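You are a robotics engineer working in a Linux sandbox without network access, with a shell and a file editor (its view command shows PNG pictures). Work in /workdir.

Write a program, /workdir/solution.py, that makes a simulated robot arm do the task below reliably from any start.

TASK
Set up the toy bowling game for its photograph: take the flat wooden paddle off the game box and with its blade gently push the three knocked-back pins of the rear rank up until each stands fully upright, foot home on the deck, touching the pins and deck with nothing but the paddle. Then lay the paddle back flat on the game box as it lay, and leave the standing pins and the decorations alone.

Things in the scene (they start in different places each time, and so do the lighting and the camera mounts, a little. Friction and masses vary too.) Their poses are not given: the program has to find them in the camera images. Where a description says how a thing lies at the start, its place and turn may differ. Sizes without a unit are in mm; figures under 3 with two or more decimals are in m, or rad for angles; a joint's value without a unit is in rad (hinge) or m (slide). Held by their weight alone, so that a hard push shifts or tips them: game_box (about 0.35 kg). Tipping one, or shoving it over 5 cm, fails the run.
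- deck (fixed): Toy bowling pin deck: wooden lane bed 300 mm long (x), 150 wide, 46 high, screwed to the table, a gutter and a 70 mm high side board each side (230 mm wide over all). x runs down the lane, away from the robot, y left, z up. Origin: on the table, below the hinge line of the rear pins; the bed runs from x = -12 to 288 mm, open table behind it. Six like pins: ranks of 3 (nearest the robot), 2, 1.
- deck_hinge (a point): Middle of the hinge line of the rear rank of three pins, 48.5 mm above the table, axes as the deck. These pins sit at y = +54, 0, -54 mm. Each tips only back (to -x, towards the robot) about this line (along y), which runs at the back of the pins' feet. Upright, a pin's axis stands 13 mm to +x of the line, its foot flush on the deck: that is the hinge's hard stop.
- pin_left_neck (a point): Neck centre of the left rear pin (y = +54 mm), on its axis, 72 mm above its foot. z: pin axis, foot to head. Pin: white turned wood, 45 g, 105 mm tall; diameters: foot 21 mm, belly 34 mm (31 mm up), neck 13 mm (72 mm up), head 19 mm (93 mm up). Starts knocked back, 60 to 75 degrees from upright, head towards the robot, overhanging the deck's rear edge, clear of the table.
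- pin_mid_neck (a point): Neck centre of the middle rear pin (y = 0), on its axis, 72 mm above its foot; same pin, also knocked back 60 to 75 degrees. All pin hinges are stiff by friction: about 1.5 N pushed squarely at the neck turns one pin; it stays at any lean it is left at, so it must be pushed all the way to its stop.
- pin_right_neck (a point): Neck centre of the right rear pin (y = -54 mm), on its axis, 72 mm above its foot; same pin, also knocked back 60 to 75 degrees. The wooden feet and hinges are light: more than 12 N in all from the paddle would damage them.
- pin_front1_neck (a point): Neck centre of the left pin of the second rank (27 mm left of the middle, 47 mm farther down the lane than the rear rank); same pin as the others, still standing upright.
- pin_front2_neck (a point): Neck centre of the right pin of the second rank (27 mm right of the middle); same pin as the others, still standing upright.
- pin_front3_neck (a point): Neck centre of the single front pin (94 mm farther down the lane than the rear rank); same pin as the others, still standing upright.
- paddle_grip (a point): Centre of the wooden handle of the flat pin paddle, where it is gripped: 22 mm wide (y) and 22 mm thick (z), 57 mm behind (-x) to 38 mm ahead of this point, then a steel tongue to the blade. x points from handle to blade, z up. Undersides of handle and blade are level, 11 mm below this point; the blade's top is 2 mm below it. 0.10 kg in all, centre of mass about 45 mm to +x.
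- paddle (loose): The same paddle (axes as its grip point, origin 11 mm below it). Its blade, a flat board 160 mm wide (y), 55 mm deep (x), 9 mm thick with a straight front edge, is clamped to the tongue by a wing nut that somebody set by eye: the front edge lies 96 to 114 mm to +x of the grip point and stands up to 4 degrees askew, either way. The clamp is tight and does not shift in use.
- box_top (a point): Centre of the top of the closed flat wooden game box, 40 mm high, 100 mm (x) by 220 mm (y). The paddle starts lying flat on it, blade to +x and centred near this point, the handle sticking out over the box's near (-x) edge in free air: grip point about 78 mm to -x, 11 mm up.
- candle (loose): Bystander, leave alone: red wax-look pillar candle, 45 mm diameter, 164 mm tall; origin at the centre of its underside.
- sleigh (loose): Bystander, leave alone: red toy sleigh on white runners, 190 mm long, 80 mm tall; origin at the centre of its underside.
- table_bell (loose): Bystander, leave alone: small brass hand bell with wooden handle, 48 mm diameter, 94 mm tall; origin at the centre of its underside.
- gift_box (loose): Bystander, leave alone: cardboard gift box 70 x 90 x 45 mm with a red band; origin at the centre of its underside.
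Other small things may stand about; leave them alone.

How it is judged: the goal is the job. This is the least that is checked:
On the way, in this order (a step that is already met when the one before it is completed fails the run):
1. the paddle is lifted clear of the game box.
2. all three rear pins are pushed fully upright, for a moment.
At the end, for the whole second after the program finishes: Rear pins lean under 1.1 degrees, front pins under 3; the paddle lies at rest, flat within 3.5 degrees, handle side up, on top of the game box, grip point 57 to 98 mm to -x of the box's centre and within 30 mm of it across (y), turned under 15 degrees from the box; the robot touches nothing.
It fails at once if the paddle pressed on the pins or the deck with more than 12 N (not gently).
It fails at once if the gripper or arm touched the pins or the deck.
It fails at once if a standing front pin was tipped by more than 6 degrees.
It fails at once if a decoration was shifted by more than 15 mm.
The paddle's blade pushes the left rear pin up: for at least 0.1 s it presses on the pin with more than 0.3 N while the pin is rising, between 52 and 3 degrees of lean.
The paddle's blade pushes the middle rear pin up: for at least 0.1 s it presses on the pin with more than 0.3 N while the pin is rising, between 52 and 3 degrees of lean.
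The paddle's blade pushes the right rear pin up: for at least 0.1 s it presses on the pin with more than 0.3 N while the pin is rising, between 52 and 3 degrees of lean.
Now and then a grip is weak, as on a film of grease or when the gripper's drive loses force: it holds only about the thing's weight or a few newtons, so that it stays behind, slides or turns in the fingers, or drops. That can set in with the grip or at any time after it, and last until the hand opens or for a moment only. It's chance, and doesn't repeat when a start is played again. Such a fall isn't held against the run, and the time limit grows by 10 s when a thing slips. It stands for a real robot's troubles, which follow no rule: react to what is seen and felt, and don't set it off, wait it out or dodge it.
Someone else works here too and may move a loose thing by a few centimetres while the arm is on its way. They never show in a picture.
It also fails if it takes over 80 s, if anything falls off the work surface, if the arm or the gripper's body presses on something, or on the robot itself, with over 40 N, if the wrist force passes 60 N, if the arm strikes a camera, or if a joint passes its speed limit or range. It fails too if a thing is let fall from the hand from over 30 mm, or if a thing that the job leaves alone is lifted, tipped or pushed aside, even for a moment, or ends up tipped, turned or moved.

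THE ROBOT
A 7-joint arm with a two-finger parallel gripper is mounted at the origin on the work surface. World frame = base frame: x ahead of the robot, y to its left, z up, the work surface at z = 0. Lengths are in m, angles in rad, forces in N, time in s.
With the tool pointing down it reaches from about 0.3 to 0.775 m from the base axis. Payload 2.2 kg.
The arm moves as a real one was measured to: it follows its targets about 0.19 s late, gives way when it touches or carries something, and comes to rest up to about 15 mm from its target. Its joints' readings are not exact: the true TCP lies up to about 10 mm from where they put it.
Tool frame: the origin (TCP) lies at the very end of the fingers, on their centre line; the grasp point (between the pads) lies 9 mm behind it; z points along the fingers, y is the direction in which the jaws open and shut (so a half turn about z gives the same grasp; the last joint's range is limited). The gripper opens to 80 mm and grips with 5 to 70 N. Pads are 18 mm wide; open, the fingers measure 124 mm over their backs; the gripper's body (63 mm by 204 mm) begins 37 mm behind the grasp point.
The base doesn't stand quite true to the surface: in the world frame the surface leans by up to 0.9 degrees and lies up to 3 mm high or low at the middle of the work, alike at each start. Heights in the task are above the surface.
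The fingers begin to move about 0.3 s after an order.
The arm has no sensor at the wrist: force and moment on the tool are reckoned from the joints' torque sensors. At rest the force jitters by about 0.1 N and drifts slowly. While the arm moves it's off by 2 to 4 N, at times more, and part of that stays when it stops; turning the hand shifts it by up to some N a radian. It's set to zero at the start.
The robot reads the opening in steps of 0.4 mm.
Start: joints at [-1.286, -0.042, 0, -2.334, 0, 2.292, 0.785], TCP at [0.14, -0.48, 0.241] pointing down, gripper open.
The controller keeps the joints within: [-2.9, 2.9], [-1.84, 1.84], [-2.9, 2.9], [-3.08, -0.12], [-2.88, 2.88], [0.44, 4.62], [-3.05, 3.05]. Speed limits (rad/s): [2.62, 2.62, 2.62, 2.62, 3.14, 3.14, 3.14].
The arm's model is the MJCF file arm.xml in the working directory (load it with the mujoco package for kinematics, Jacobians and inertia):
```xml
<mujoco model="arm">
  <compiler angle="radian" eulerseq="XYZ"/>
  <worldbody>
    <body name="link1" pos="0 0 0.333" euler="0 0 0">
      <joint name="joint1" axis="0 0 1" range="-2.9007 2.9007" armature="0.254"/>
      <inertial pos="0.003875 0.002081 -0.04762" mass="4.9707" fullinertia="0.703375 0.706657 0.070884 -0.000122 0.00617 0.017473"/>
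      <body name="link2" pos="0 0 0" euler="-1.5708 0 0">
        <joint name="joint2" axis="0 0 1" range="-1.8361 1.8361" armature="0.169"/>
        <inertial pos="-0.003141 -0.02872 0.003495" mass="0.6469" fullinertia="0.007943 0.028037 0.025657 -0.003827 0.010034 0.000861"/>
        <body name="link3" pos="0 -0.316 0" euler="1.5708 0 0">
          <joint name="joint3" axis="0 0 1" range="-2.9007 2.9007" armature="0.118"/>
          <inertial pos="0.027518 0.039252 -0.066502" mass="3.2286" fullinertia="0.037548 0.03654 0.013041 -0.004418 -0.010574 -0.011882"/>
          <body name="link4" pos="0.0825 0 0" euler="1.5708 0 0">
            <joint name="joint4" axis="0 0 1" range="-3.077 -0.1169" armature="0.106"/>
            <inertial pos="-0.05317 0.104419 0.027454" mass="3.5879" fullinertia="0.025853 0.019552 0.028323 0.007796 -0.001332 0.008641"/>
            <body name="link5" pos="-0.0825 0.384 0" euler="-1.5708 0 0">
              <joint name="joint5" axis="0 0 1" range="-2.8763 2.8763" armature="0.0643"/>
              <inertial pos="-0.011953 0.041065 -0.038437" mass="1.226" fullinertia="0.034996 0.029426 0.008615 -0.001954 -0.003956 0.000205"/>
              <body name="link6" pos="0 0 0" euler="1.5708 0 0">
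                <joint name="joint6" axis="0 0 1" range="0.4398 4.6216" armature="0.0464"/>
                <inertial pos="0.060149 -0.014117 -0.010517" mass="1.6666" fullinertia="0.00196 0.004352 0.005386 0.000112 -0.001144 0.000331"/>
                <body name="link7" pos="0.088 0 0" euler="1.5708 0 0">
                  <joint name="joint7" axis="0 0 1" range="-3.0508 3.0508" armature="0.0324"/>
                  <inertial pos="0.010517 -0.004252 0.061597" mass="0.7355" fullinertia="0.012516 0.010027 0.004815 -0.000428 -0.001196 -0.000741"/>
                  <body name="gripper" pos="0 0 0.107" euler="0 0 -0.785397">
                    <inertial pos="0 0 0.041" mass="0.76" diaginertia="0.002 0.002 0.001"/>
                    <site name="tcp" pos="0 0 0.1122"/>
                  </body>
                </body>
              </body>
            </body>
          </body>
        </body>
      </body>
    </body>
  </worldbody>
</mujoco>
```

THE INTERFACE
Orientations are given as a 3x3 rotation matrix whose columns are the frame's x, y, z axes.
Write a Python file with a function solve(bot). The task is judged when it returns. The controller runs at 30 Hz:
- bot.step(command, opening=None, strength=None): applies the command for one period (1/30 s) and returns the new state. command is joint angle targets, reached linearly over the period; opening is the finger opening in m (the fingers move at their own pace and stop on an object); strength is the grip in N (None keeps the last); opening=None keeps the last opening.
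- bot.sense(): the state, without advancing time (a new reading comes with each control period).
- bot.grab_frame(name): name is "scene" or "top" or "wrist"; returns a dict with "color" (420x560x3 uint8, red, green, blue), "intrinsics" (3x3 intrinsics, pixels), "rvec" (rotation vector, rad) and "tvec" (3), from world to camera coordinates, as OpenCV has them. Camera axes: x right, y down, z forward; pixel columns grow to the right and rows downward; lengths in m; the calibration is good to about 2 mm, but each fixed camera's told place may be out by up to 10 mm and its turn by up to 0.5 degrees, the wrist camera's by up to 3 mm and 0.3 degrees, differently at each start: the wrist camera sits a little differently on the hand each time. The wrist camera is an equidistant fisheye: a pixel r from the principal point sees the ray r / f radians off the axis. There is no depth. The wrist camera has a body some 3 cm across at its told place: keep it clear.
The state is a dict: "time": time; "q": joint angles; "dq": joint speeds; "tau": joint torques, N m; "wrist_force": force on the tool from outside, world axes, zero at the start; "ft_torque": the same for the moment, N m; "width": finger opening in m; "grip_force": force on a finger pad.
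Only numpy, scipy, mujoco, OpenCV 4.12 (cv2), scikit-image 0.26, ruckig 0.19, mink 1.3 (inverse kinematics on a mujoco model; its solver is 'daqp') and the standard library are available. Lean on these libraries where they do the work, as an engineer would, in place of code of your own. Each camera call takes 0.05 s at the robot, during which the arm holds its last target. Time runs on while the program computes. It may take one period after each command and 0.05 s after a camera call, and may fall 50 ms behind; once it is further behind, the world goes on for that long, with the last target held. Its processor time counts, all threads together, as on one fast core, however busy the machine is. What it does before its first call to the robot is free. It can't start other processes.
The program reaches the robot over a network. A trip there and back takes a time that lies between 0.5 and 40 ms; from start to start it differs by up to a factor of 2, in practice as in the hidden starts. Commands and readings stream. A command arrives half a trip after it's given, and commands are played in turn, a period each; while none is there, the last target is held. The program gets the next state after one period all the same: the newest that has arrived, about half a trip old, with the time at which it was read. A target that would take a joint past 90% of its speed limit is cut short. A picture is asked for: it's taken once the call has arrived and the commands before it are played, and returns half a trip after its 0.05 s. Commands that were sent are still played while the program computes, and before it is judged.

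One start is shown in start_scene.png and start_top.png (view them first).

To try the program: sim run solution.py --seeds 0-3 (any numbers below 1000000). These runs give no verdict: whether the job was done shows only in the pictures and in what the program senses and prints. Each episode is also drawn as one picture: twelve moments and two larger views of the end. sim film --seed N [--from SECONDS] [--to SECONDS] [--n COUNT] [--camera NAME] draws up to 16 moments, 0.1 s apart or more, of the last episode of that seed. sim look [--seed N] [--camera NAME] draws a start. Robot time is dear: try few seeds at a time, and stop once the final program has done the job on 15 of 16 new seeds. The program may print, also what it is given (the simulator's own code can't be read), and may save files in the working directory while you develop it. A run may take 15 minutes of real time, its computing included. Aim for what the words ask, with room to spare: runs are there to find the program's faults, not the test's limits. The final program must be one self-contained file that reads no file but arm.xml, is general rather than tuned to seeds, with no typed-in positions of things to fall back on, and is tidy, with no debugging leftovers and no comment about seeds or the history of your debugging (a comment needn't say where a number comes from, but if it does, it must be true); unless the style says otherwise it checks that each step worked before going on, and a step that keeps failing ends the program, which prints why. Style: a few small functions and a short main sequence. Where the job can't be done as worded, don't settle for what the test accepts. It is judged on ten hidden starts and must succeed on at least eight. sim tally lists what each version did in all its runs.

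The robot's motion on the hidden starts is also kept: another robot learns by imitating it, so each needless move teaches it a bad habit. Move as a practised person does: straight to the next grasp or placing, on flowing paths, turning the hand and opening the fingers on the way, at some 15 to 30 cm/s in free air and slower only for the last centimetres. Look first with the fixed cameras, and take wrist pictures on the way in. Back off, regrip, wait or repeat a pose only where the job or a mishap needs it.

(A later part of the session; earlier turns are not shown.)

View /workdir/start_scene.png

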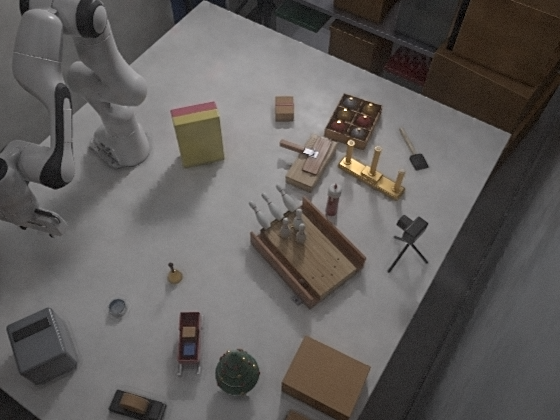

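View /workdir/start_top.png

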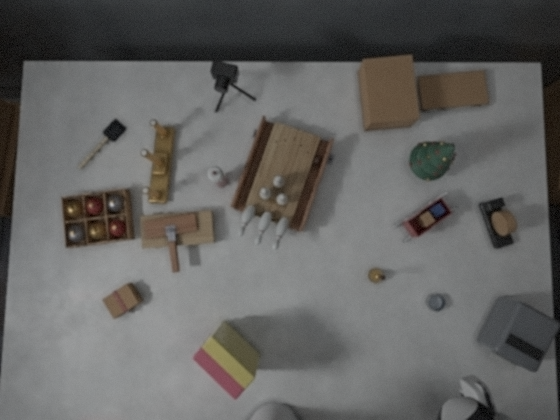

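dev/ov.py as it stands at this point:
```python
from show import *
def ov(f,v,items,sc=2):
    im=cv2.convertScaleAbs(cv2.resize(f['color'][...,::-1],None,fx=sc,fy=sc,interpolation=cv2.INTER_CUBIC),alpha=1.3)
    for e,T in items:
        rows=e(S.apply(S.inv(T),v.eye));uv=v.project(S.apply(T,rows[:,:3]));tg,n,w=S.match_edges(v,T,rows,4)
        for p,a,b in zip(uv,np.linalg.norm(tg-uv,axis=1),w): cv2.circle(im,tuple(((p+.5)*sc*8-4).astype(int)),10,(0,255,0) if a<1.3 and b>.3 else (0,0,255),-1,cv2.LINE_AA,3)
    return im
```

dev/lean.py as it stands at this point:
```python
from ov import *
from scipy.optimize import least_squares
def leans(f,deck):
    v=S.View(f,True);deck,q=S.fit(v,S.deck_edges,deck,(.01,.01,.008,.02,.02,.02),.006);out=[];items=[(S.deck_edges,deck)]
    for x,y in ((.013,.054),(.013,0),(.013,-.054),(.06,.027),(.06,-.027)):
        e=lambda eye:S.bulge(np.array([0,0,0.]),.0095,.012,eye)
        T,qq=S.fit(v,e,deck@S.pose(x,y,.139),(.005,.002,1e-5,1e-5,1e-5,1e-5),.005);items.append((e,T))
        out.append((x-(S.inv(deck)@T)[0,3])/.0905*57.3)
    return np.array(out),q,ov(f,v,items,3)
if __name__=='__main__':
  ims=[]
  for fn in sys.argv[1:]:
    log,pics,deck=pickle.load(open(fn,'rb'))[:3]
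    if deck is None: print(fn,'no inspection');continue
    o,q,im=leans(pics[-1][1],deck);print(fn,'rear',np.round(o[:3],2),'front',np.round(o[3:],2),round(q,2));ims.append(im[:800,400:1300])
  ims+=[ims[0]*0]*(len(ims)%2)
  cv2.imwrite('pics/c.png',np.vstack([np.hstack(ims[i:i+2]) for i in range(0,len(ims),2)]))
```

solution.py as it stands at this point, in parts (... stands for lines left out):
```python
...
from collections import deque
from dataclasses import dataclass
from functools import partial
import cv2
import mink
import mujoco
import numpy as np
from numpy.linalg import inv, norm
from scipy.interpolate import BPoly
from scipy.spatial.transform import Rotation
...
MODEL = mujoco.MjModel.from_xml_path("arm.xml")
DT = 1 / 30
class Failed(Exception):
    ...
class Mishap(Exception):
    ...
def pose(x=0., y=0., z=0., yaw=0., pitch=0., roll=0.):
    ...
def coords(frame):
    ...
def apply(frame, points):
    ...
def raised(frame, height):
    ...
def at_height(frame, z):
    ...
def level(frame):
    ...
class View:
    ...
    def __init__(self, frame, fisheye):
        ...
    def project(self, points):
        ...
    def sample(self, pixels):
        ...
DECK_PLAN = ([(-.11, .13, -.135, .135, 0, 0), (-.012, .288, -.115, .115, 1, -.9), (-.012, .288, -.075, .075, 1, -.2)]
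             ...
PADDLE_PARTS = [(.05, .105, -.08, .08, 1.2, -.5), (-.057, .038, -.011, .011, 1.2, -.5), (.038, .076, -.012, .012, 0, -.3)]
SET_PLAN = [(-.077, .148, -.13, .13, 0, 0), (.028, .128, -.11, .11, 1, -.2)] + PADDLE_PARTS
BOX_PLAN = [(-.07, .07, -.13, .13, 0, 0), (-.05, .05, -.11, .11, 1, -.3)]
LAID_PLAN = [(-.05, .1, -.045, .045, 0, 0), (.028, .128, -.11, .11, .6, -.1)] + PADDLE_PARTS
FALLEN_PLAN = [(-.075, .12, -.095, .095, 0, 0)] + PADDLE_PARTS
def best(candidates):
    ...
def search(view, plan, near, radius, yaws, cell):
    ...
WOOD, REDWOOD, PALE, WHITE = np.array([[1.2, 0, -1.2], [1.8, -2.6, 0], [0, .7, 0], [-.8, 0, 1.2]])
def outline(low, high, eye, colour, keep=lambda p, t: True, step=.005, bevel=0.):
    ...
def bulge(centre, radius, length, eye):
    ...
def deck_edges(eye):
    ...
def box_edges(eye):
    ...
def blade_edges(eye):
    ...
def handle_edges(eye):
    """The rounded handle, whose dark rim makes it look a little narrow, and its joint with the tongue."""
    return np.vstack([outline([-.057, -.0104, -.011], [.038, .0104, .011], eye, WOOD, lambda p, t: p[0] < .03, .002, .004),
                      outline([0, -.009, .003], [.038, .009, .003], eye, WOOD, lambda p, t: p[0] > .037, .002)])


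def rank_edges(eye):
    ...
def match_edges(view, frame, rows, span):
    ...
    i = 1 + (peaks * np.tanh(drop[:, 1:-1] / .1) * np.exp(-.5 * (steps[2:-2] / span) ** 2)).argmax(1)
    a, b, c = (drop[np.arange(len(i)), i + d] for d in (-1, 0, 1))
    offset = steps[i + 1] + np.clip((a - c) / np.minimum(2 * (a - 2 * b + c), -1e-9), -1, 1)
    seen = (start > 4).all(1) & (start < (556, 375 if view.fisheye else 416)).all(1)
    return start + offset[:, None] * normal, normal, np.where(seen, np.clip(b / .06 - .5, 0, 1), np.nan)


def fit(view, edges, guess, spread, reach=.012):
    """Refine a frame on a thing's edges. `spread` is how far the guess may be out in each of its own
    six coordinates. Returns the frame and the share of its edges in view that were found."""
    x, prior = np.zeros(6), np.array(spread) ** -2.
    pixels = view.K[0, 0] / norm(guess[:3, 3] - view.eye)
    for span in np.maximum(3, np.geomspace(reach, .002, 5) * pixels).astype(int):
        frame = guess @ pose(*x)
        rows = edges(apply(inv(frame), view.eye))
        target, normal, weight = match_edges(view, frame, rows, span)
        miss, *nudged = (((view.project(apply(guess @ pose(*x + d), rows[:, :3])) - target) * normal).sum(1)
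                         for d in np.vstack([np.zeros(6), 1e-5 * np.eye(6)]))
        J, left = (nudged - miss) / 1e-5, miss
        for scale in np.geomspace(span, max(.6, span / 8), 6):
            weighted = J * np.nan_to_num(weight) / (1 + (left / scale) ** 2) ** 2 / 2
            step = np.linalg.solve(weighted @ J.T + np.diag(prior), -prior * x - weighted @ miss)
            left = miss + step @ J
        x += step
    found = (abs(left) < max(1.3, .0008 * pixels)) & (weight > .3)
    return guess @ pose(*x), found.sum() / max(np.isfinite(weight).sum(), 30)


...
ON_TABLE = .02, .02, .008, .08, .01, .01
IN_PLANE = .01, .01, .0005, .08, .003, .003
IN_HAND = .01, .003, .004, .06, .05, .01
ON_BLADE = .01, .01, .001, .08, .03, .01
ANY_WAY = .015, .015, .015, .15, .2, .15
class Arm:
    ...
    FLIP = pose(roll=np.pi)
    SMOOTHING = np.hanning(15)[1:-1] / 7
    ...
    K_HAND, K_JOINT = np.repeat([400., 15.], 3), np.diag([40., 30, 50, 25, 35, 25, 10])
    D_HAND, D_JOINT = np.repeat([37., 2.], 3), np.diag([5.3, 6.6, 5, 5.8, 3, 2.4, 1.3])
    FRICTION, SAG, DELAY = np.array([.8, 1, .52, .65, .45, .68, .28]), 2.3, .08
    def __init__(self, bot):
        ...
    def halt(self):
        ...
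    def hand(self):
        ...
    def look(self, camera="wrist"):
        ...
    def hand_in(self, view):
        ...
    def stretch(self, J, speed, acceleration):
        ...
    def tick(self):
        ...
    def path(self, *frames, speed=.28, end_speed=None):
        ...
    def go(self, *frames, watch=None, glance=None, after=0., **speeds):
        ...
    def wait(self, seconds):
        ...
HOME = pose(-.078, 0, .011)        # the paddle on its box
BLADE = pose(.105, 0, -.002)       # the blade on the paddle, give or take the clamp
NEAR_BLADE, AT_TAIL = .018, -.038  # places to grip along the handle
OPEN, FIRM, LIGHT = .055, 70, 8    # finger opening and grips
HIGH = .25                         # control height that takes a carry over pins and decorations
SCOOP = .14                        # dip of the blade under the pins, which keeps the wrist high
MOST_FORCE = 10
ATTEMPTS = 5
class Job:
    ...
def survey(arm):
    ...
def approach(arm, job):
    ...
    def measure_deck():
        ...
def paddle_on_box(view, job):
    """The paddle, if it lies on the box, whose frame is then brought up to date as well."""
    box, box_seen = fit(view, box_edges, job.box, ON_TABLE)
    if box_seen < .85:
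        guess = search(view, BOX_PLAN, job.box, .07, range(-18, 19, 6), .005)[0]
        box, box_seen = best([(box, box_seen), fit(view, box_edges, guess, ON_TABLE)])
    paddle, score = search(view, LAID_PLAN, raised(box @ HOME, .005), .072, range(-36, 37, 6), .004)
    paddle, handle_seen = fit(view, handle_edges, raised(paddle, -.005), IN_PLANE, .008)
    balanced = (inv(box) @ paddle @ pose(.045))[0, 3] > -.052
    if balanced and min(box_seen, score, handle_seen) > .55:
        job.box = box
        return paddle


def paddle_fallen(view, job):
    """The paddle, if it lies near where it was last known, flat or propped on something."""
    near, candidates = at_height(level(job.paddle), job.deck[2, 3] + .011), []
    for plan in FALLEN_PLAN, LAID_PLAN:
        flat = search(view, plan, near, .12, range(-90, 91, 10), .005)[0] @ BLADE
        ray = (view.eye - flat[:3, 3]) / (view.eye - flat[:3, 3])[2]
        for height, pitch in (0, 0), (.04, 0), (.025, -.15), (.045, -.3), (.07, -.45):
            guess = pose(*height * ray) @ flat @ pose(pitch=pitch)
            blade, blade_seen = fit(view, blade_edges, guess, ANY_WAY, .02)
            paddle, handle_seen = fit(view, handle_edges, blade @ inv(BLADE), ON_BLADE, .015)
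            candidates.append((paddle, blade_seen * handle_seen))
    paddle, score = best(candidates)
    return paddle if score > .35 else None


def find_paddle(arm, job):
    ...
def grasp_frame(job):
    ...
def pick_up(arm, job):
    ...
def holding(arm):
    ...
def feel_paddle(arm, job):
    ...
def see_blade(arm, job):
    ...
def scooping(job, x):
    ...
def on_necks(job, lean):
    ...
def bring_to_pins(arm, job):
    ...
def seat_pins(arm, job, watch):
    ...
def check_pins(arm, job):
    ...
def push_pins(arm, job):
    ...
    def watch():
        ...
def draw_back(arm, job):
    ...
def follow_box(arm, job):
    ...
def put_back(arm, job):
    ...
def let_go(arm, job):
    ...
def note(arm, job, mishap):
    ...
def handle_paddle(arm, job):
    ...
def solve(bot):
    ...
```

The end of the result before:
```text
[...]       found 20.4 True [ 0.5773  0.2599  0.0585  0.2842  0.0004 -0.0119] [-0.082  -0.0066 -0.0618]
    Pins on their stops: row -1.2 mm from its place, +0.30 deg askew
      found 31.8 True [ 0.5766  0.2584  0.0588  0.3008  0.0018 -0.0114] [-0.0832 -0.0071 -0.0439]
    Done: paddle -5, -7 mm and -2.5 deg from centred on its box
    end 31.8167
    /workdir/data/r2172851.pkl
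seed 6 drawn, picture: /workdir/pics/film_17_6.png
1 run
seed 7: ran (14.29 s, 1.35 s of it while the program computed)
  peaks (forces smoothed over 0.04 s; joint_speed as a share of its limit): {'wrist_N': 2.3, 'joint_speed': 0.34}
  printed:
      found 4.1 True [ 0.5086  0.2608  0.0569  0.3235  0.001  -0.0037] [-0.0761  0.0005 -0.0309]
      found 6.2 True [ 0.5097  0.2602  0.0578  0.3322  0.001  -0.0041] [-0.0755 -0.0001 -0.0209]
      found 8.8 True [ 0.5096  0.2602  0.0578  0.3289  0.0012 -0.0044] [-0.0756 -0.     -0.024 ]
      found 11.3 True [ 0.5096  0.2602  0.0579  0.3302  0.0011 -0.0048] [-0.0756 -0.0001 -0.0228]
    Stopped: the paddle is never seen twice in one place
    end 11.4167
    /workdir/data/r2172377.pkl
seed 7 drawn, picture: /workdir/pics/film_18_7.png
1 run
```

```bash
cd /workdir; python dev/lean.py data/r2172784.pkl data/r2172851.pkl; cat > dev/t4.py <<'E'
from ov import *
ims=[]
for fn,k,box in(('r2172377',4,None),('r216894',4,S.pose(0.647,0.2985,0.0462,0.1286)),('r216893',4,S.pose(0.6347,0.2364,0.0469,-0.0112))):
    d=pickle.load(open(f'data/{fn}.pkl','rb'));f=d[1][k][1];v=S.View(f,True)
    if box is None: box=d[3]['box']
    box,bs=S.fit(v,S.box_edges,box,S.ON_TABLE)
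    p0,sc=S.search(v,S.LAID_PLAN,S.raised(box@S.HOME,.005),.072,range(-36,37,6),.004)
    p,hs=S.fit(v,S.handle_edges,S.raised(p0,-.005),S.IN_PLANE,.008);print(bs,sc,hs,S.coords(S.inv(box)@p0),S.coords(S.inv(box)@p))
    ims.append(ov(f,v,[(S.box_edges,box),(S.handle_edges,p)],3)[:,600:1300])
cv2.imwrite('pics/a.png',np.hstack(ims))
E
python dev/t4.py
```

View /workdir/pics/a.png

View /workdir/pics/film_17_6.png

```text
data/r2172784.pkl rear [0.11 0.17 0.03] front [-0.28 -0.07] 0.71
data/r2172851.pkl rear [-0.85 -0.6   0.57] front [0.39 0.94] 0.79
1.0 0.7498233318328857 0.5416666666666666 [-0.07  -0.     0.016  0.     0.     0.   ] [-0.0769 -0.0004  0.011  -0.0183  0.     -0.0002]
0.9824561403508771 0.8024008870124817 0.6458333333333334 [-0.078 -0.012  0.016 -0.     0.    -0.   ] [-0.0777 -0.0106  0.0109 -0.0006 -0.0002 -0.0002]
0.9736842105263158 0.6803595423698425 0.7083333333333334 [-0.07  -0.008  0.016 -0.     0.     0.   ] [-0.0762 -0.0089  0.0109  0.0134  0.     -0.0003]
```

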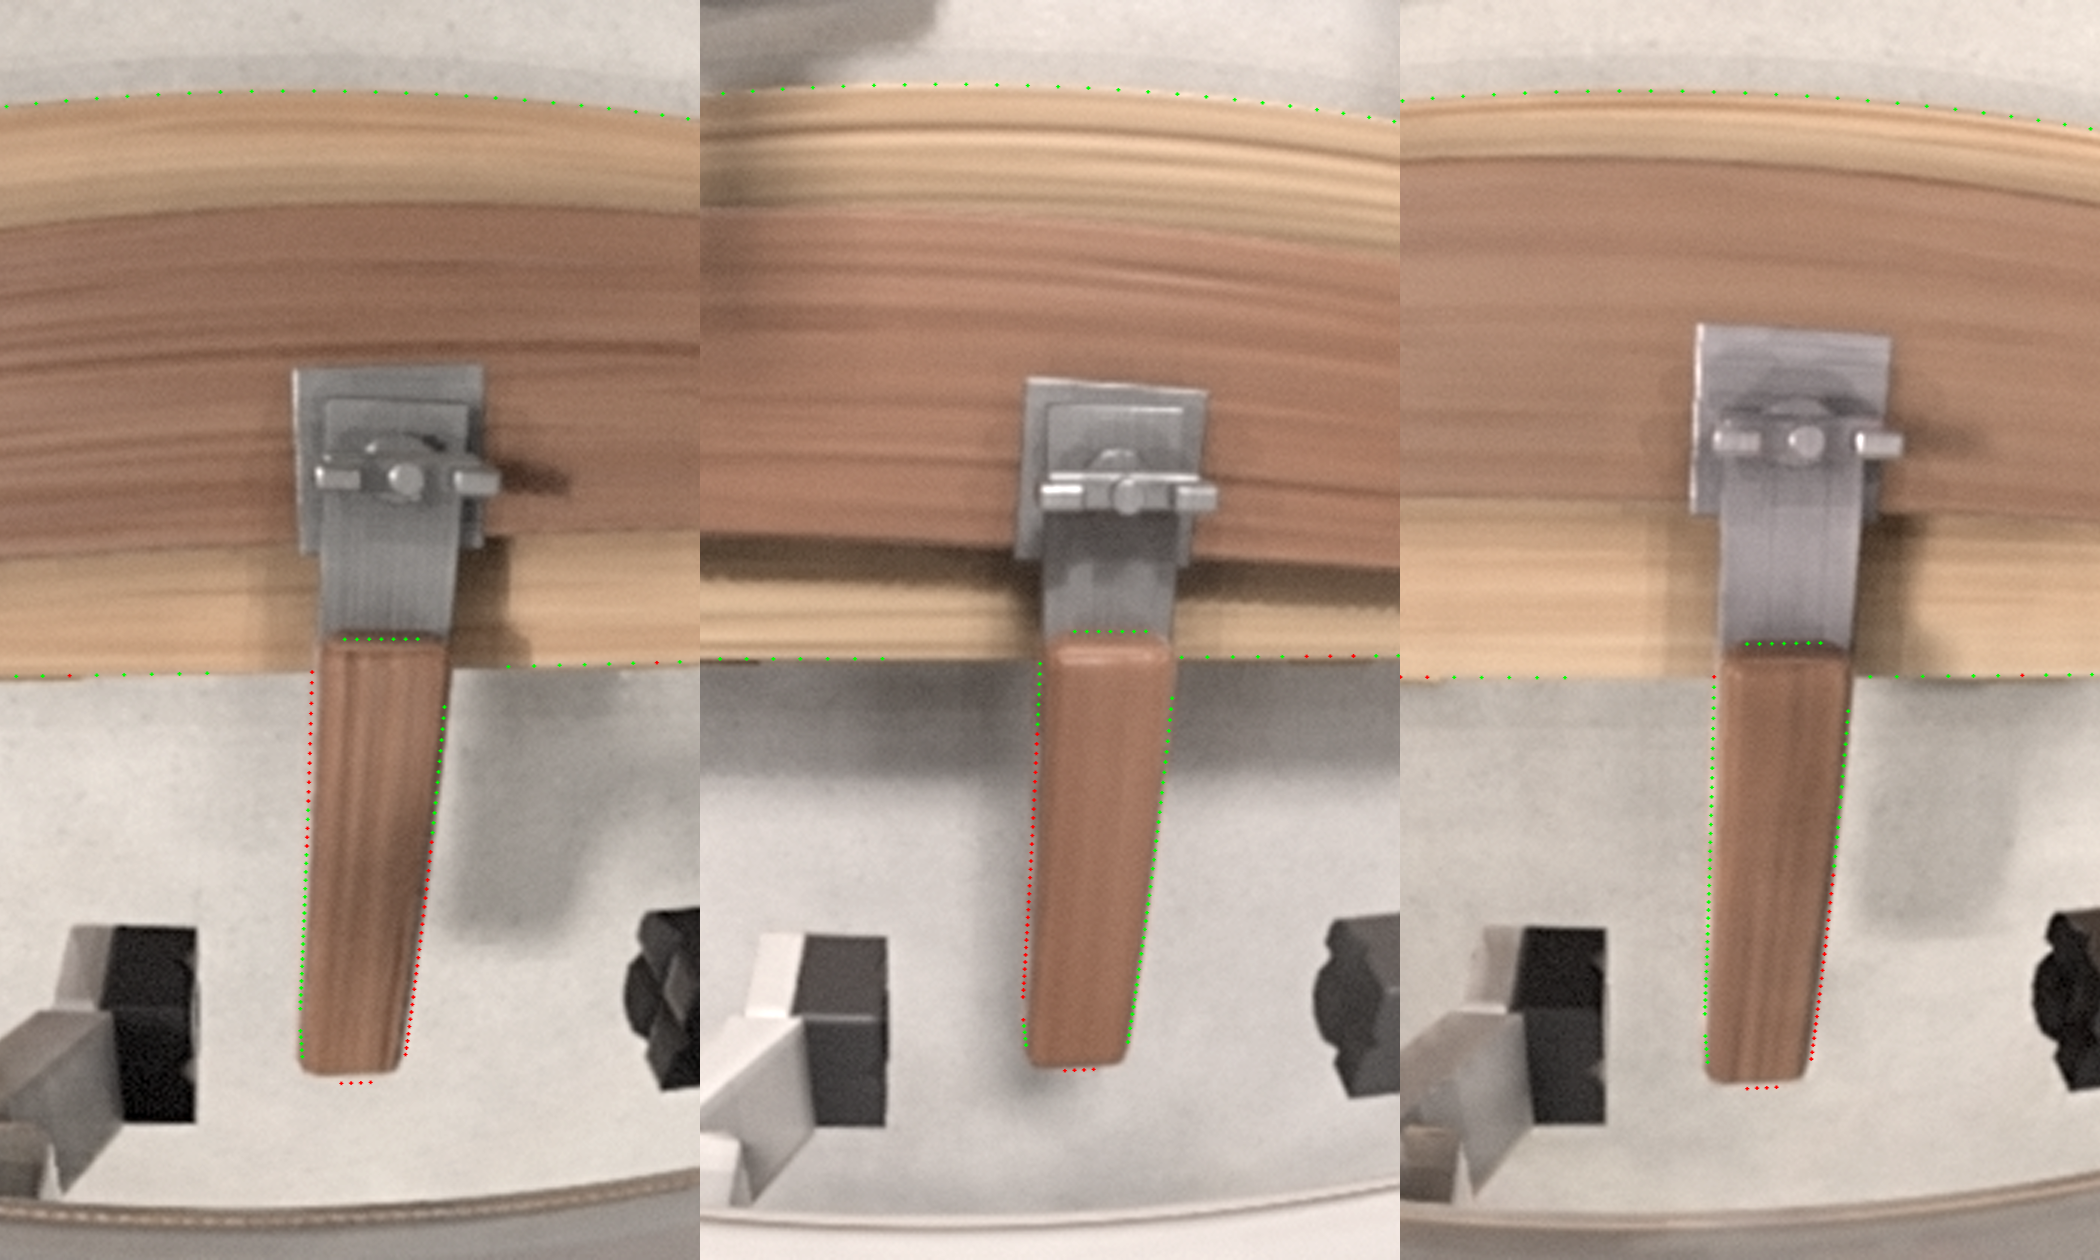

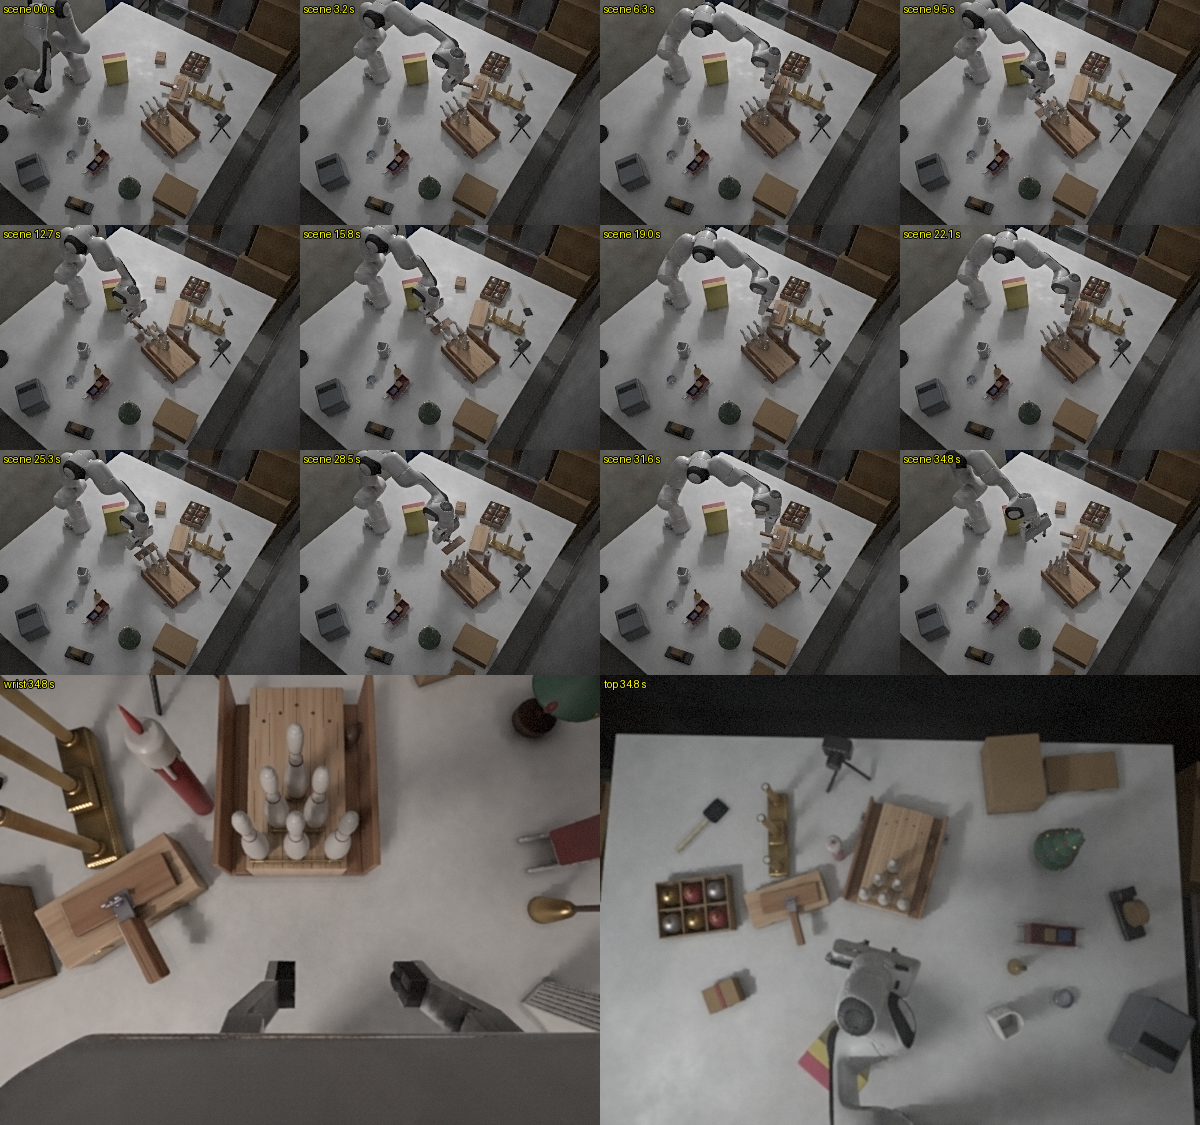

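```bash
cd /workdir; cat > dev/t5.py <<'E'
from ov import *
import glob
cases=[]
for fn,box in(('r2172377',None),('r2172784',None),('r2172851',None),('r216894',S.pose(0.647,0.2985,0.0462,0.1286)),('r216893',S.pose(0.6347,0.2364,0.0469,-0.0112)),('r216952',S.pose(0.6321,0.235,0.0453,-0.0715)),('r216892',S.pose(0.5789,0.2175,0.0435))):
    d=pickle.load(open(f'data/{fn}.pkl','rb'))
    for k in(3,4):
        v=S.View(d[1][k][1],True);b,bs=S.fit(v,S.box_edges,d[3]['box'] if box is None else box,S.ON_TABLE)
        cases.append((v,b,S.search(v,S.LAID_PLAN,S.raised(b@S.HOME,.005),.072,range(-36,37,6),.004)[0]))
for name,col in(('wood',S.WOOD),('red',S.REDWOOD),('mix',(S.WOOD+S.REDWOOD)/2)):
  for hw in(.0098,.0104,.011):
    e=lambda eye:np.vstack([S.outline([-.057,-hw,-.011],[.038,hw,.011],eye,col,lambda p,t:p[0]<.03,.002,.004),S.outline([0,-.009,.003],[.038,.009,.003],eye,S.WOOD,lambda p,t:p[0]>.037,.002)])
    R=[S.fit(v,e,S.raised(p,-.005),S.IN_PLANE,.008) for v,b,p in cases];C=np.array([S.coords(S.inv(c[1])@r[0]) for c,r in zip(cases,R)])
    print(name,hw,np.round([r[1] for r in R],2),abs(C[::2]-C[1::2]).max(0)[[0,1,3]])
E
python dev/t5.py
```

View /workdir/pics/c.png

```text
wood 0.0098 [0.96 0.96 0.96 0.96 0.96 0.95 0.96 0.94 0.93 0.96 0.95 0.95 0.64 0.88] [0.0009 0.0008 0.0127]
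wood 0.0104 [0.96 0.54 0.96 0.8  0.96 0.9  0.96 0.65 0.96 0.71 0.96 0.93 0.96 0.94] [0.0009 0.0009 0.0119]
wood 0.011 [0.51 0.41 0.51 0.54 0.6  0.47 0.61 0.52 0.52 0.54 0.75 0.55 0.93 0.54] [0.0008 0.0011 0.0327]
red 0.0098 [0.59 0.94 0.57 0.79 0.56 0.84 0.61 0.9  0.96 0.93 0.69 0.75 0.58 0.79] [0.0008 0.0011 0.0303]
red 0.0104 [0.96 0.96 0.96 0.96 0.96 0.95 0.98 1.   0.96 0.83 0.96 0.93 0.96 0.96] [0.0009 0.0007 0.0065]
red 0.011 [0.95 0.53 0.93 0.72 0.95 0.61 0.96 0.57 0.95 0.43 0.95 0.65 0.95 0.61] [0.0009 0.0005 0.0209]
mix 0.0098 [0.63 0.95 0.63 0.82 0.59 0.85 0.99 0.91 0.96 0.91 0.71 0.76 0.56 0.77] [0.0008 0.0011 0.0385]
mix 0.0104 [0.96 0.96 0.96 0.96 0.96 0.95 1.   0.97 0.96 0.86 0.96 0.95 0.96 0.96] [0.001  0.0007 0.0051]
mix 0.011 [0.95 0.54 0.95 0.67 0.95 0.62 0.9  0.55 0.95 0.46 0.95 0.66 0.95 0.6 ] [0.0009 0.0004 0.0263]
```

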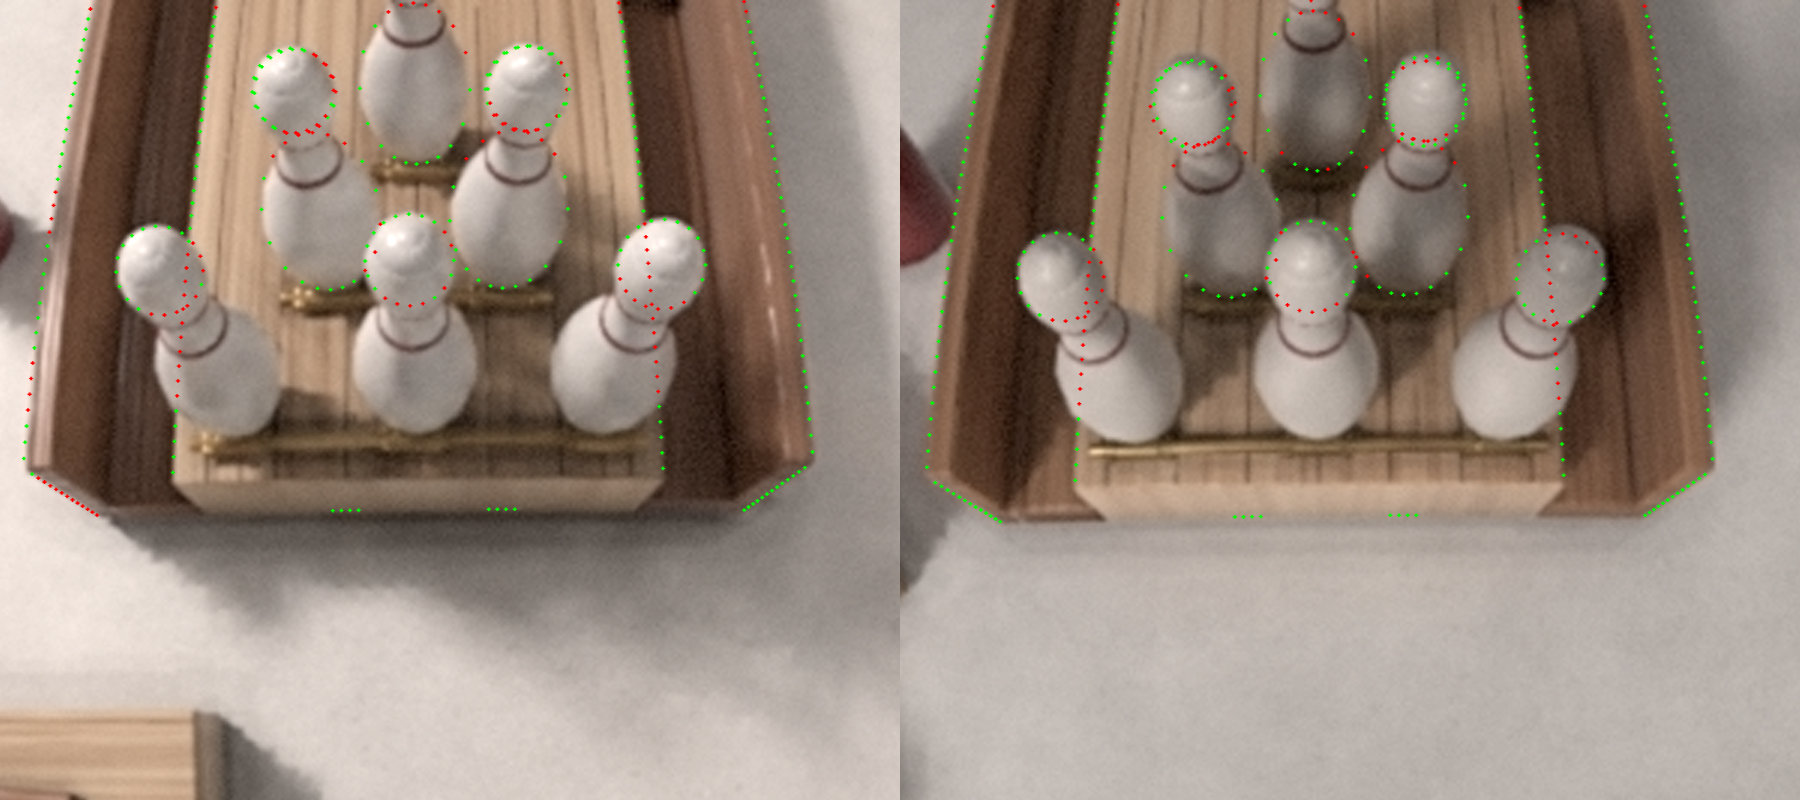

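```bash
cd /workdir; python - <<'E'
s=open('solution.py').read()
def rep(a,b):
    global s
    assert s.count(a)==1,a
    s=s.replace(a,b)
rep('''def fit(view, edges, guess, spread, reach=.012):
    """Refine a frame on a thing's edges. `spread` is how far the guess may be out in each of its own
    six coordinates. Returns the frame and the share of its edges in view that were found."""''','''def fit(view, edges, guess, spread, reach=.012, slack=.0004):
    """Refine a frame on a thing's edges. `spread` is how far the guess may be out in its own six coordinates,
    `slack` how far a true edge may lie from the model's. Returns the frame and the share of edges found."""''')
rep("max(.6, span / 8)","max(.6, span / 8, slack * pixels)")
rep("max(1.3, .0008 * pixels)","max(1.3, 1.5 * slack * pixels)")
rep('''    return np.vstack([outline([-.057, -.0104, -.011], [.038, .0104, .011], eye, WOOD, lambda p, t: p[0] < .03, .002, .004),
                      outline([0, -.009, .003], [.038, .009, .003], eye, WOOD, lambda p, t: p[0] > .037, .002)])''','''    sides = outline([-.057, -.0104, -.011], [.038, .0104, .011], eye, (WOOD + REDWOOD) / 2,
                    lambda p, t: p[0] < .03, step=.002, bevel=.004)
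    joint = outline([0, -.009, .003], [.038, .009, .003], eye, WOOD, lambda p, t: p[0] > .037, step=.002)
    return np.vstack([sides, joint])''')
rep("whose dark rim","whose glossy rim")
rep("IN_PLANE, .008)","IN_PLANE, .008, slack=.001)");rep("ON_BLADE, .015)","ON_BLADE, .015, slack=.001)")
open('solution.py','w').write(s)
s=open('dev/lean.py').read()
s=s.replace("e=lambda eye:S.bulge(np.array([0,0,0.]),.0095,.012,eye)","e=lambda eye:(lambda r:r[r[:,2]>-.001])(S.bulge(np.array([0,0,0.]),.0095,.012,eye))").replace("1e-5,1e-5),.005)","1e-5,1e-5),.004,.0012)").replace(".02,.02,.02),.006)",".02,.02,.02),.006,.001)")
open('dev/lean.py','w').write(s)
E
L="data/r216894.pkl data/r216952.pkl data/r216893.pkl data/r216892.pkl data/r2172784.pkl data/r2172851.pkl"; python dev/lean.py $L
cat > dev/t6.py <<'E'
from ov import *
ims=[]
for fn in sys.argv[1:]:
    d=pickle.load(open(fn,'rb'));k=max(i for i,p in enumerate(d[1]) if p[0]=='top')-1;f=d[1][k][1];v=S.View(f,True);deck=d[2];o=[]
    for sl in(.0004,.001):
        r,q=S.fit(v,S.rank_edges,deck,(.004,.004,.004,.02,.002,.01),.005,sl);c=S.coords(S.inv(deck)@r);o+=[q,c[0]*1e3,c[1]*1e3,c[2]*1e3,c[3]*57.3]
    print(np.round(o,2));ims.append(ov(f,v,[(S.rank_edges,r)],3)[:330])
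cv2.imwrite('pics/a.png',np.vstack(ims))
E
python dev/t6.py $L
```

View /workdir/pics/a.png

```text
data/r216894.pkl rear [0.6  0.63 0.68] front [-0.21 -0.06] 0.78
data/r216952.pkl rear [-0.26 -0.15 -0.18] front [-0.57 -0.44] 0.76
data/r216893.pkl rear [-0.33 -0.11 -0.12] front [-0.34 -0.33] 0.71
data/r216892.pkl rear [-0.14 -0.12 -0.06] front [-0.61 -0.26] 0.79
data/r2172784.pkl rear [-0.01  0.13 -0.01] front [-0.28 -0.38] 0.71
data/r2172851.pkl rear [-0.97 -0.88 -0.74] front [ 0.4 -0.5] 0.79
[ 0.36 -0.86  2.71  0.14  0.19  0.49 -0.73  3.24 -0.18  0.22]
[ 0.47 -0.41  2.89  0.65  0.14  0.55 -0.47  2.89  0.7   0.1 ]
[ 0.49 -0.15  2.86 -0.61  0.3   0.67  0.06  3.52 -2.94  0.22]
[ 0.43 -1.14  2.58 -0.17  0.19  0.5  -1.14  2.94  0.09  0.19]
[ 0.37 -1.13  2.61 -0.47  0.48  0.5  -1.08  2.49 -0.66  0.59]
[ 0.32 -1.2   2.6  -0.51  0.3   0.45 -1.25  2.61  0.55  0.16]
```

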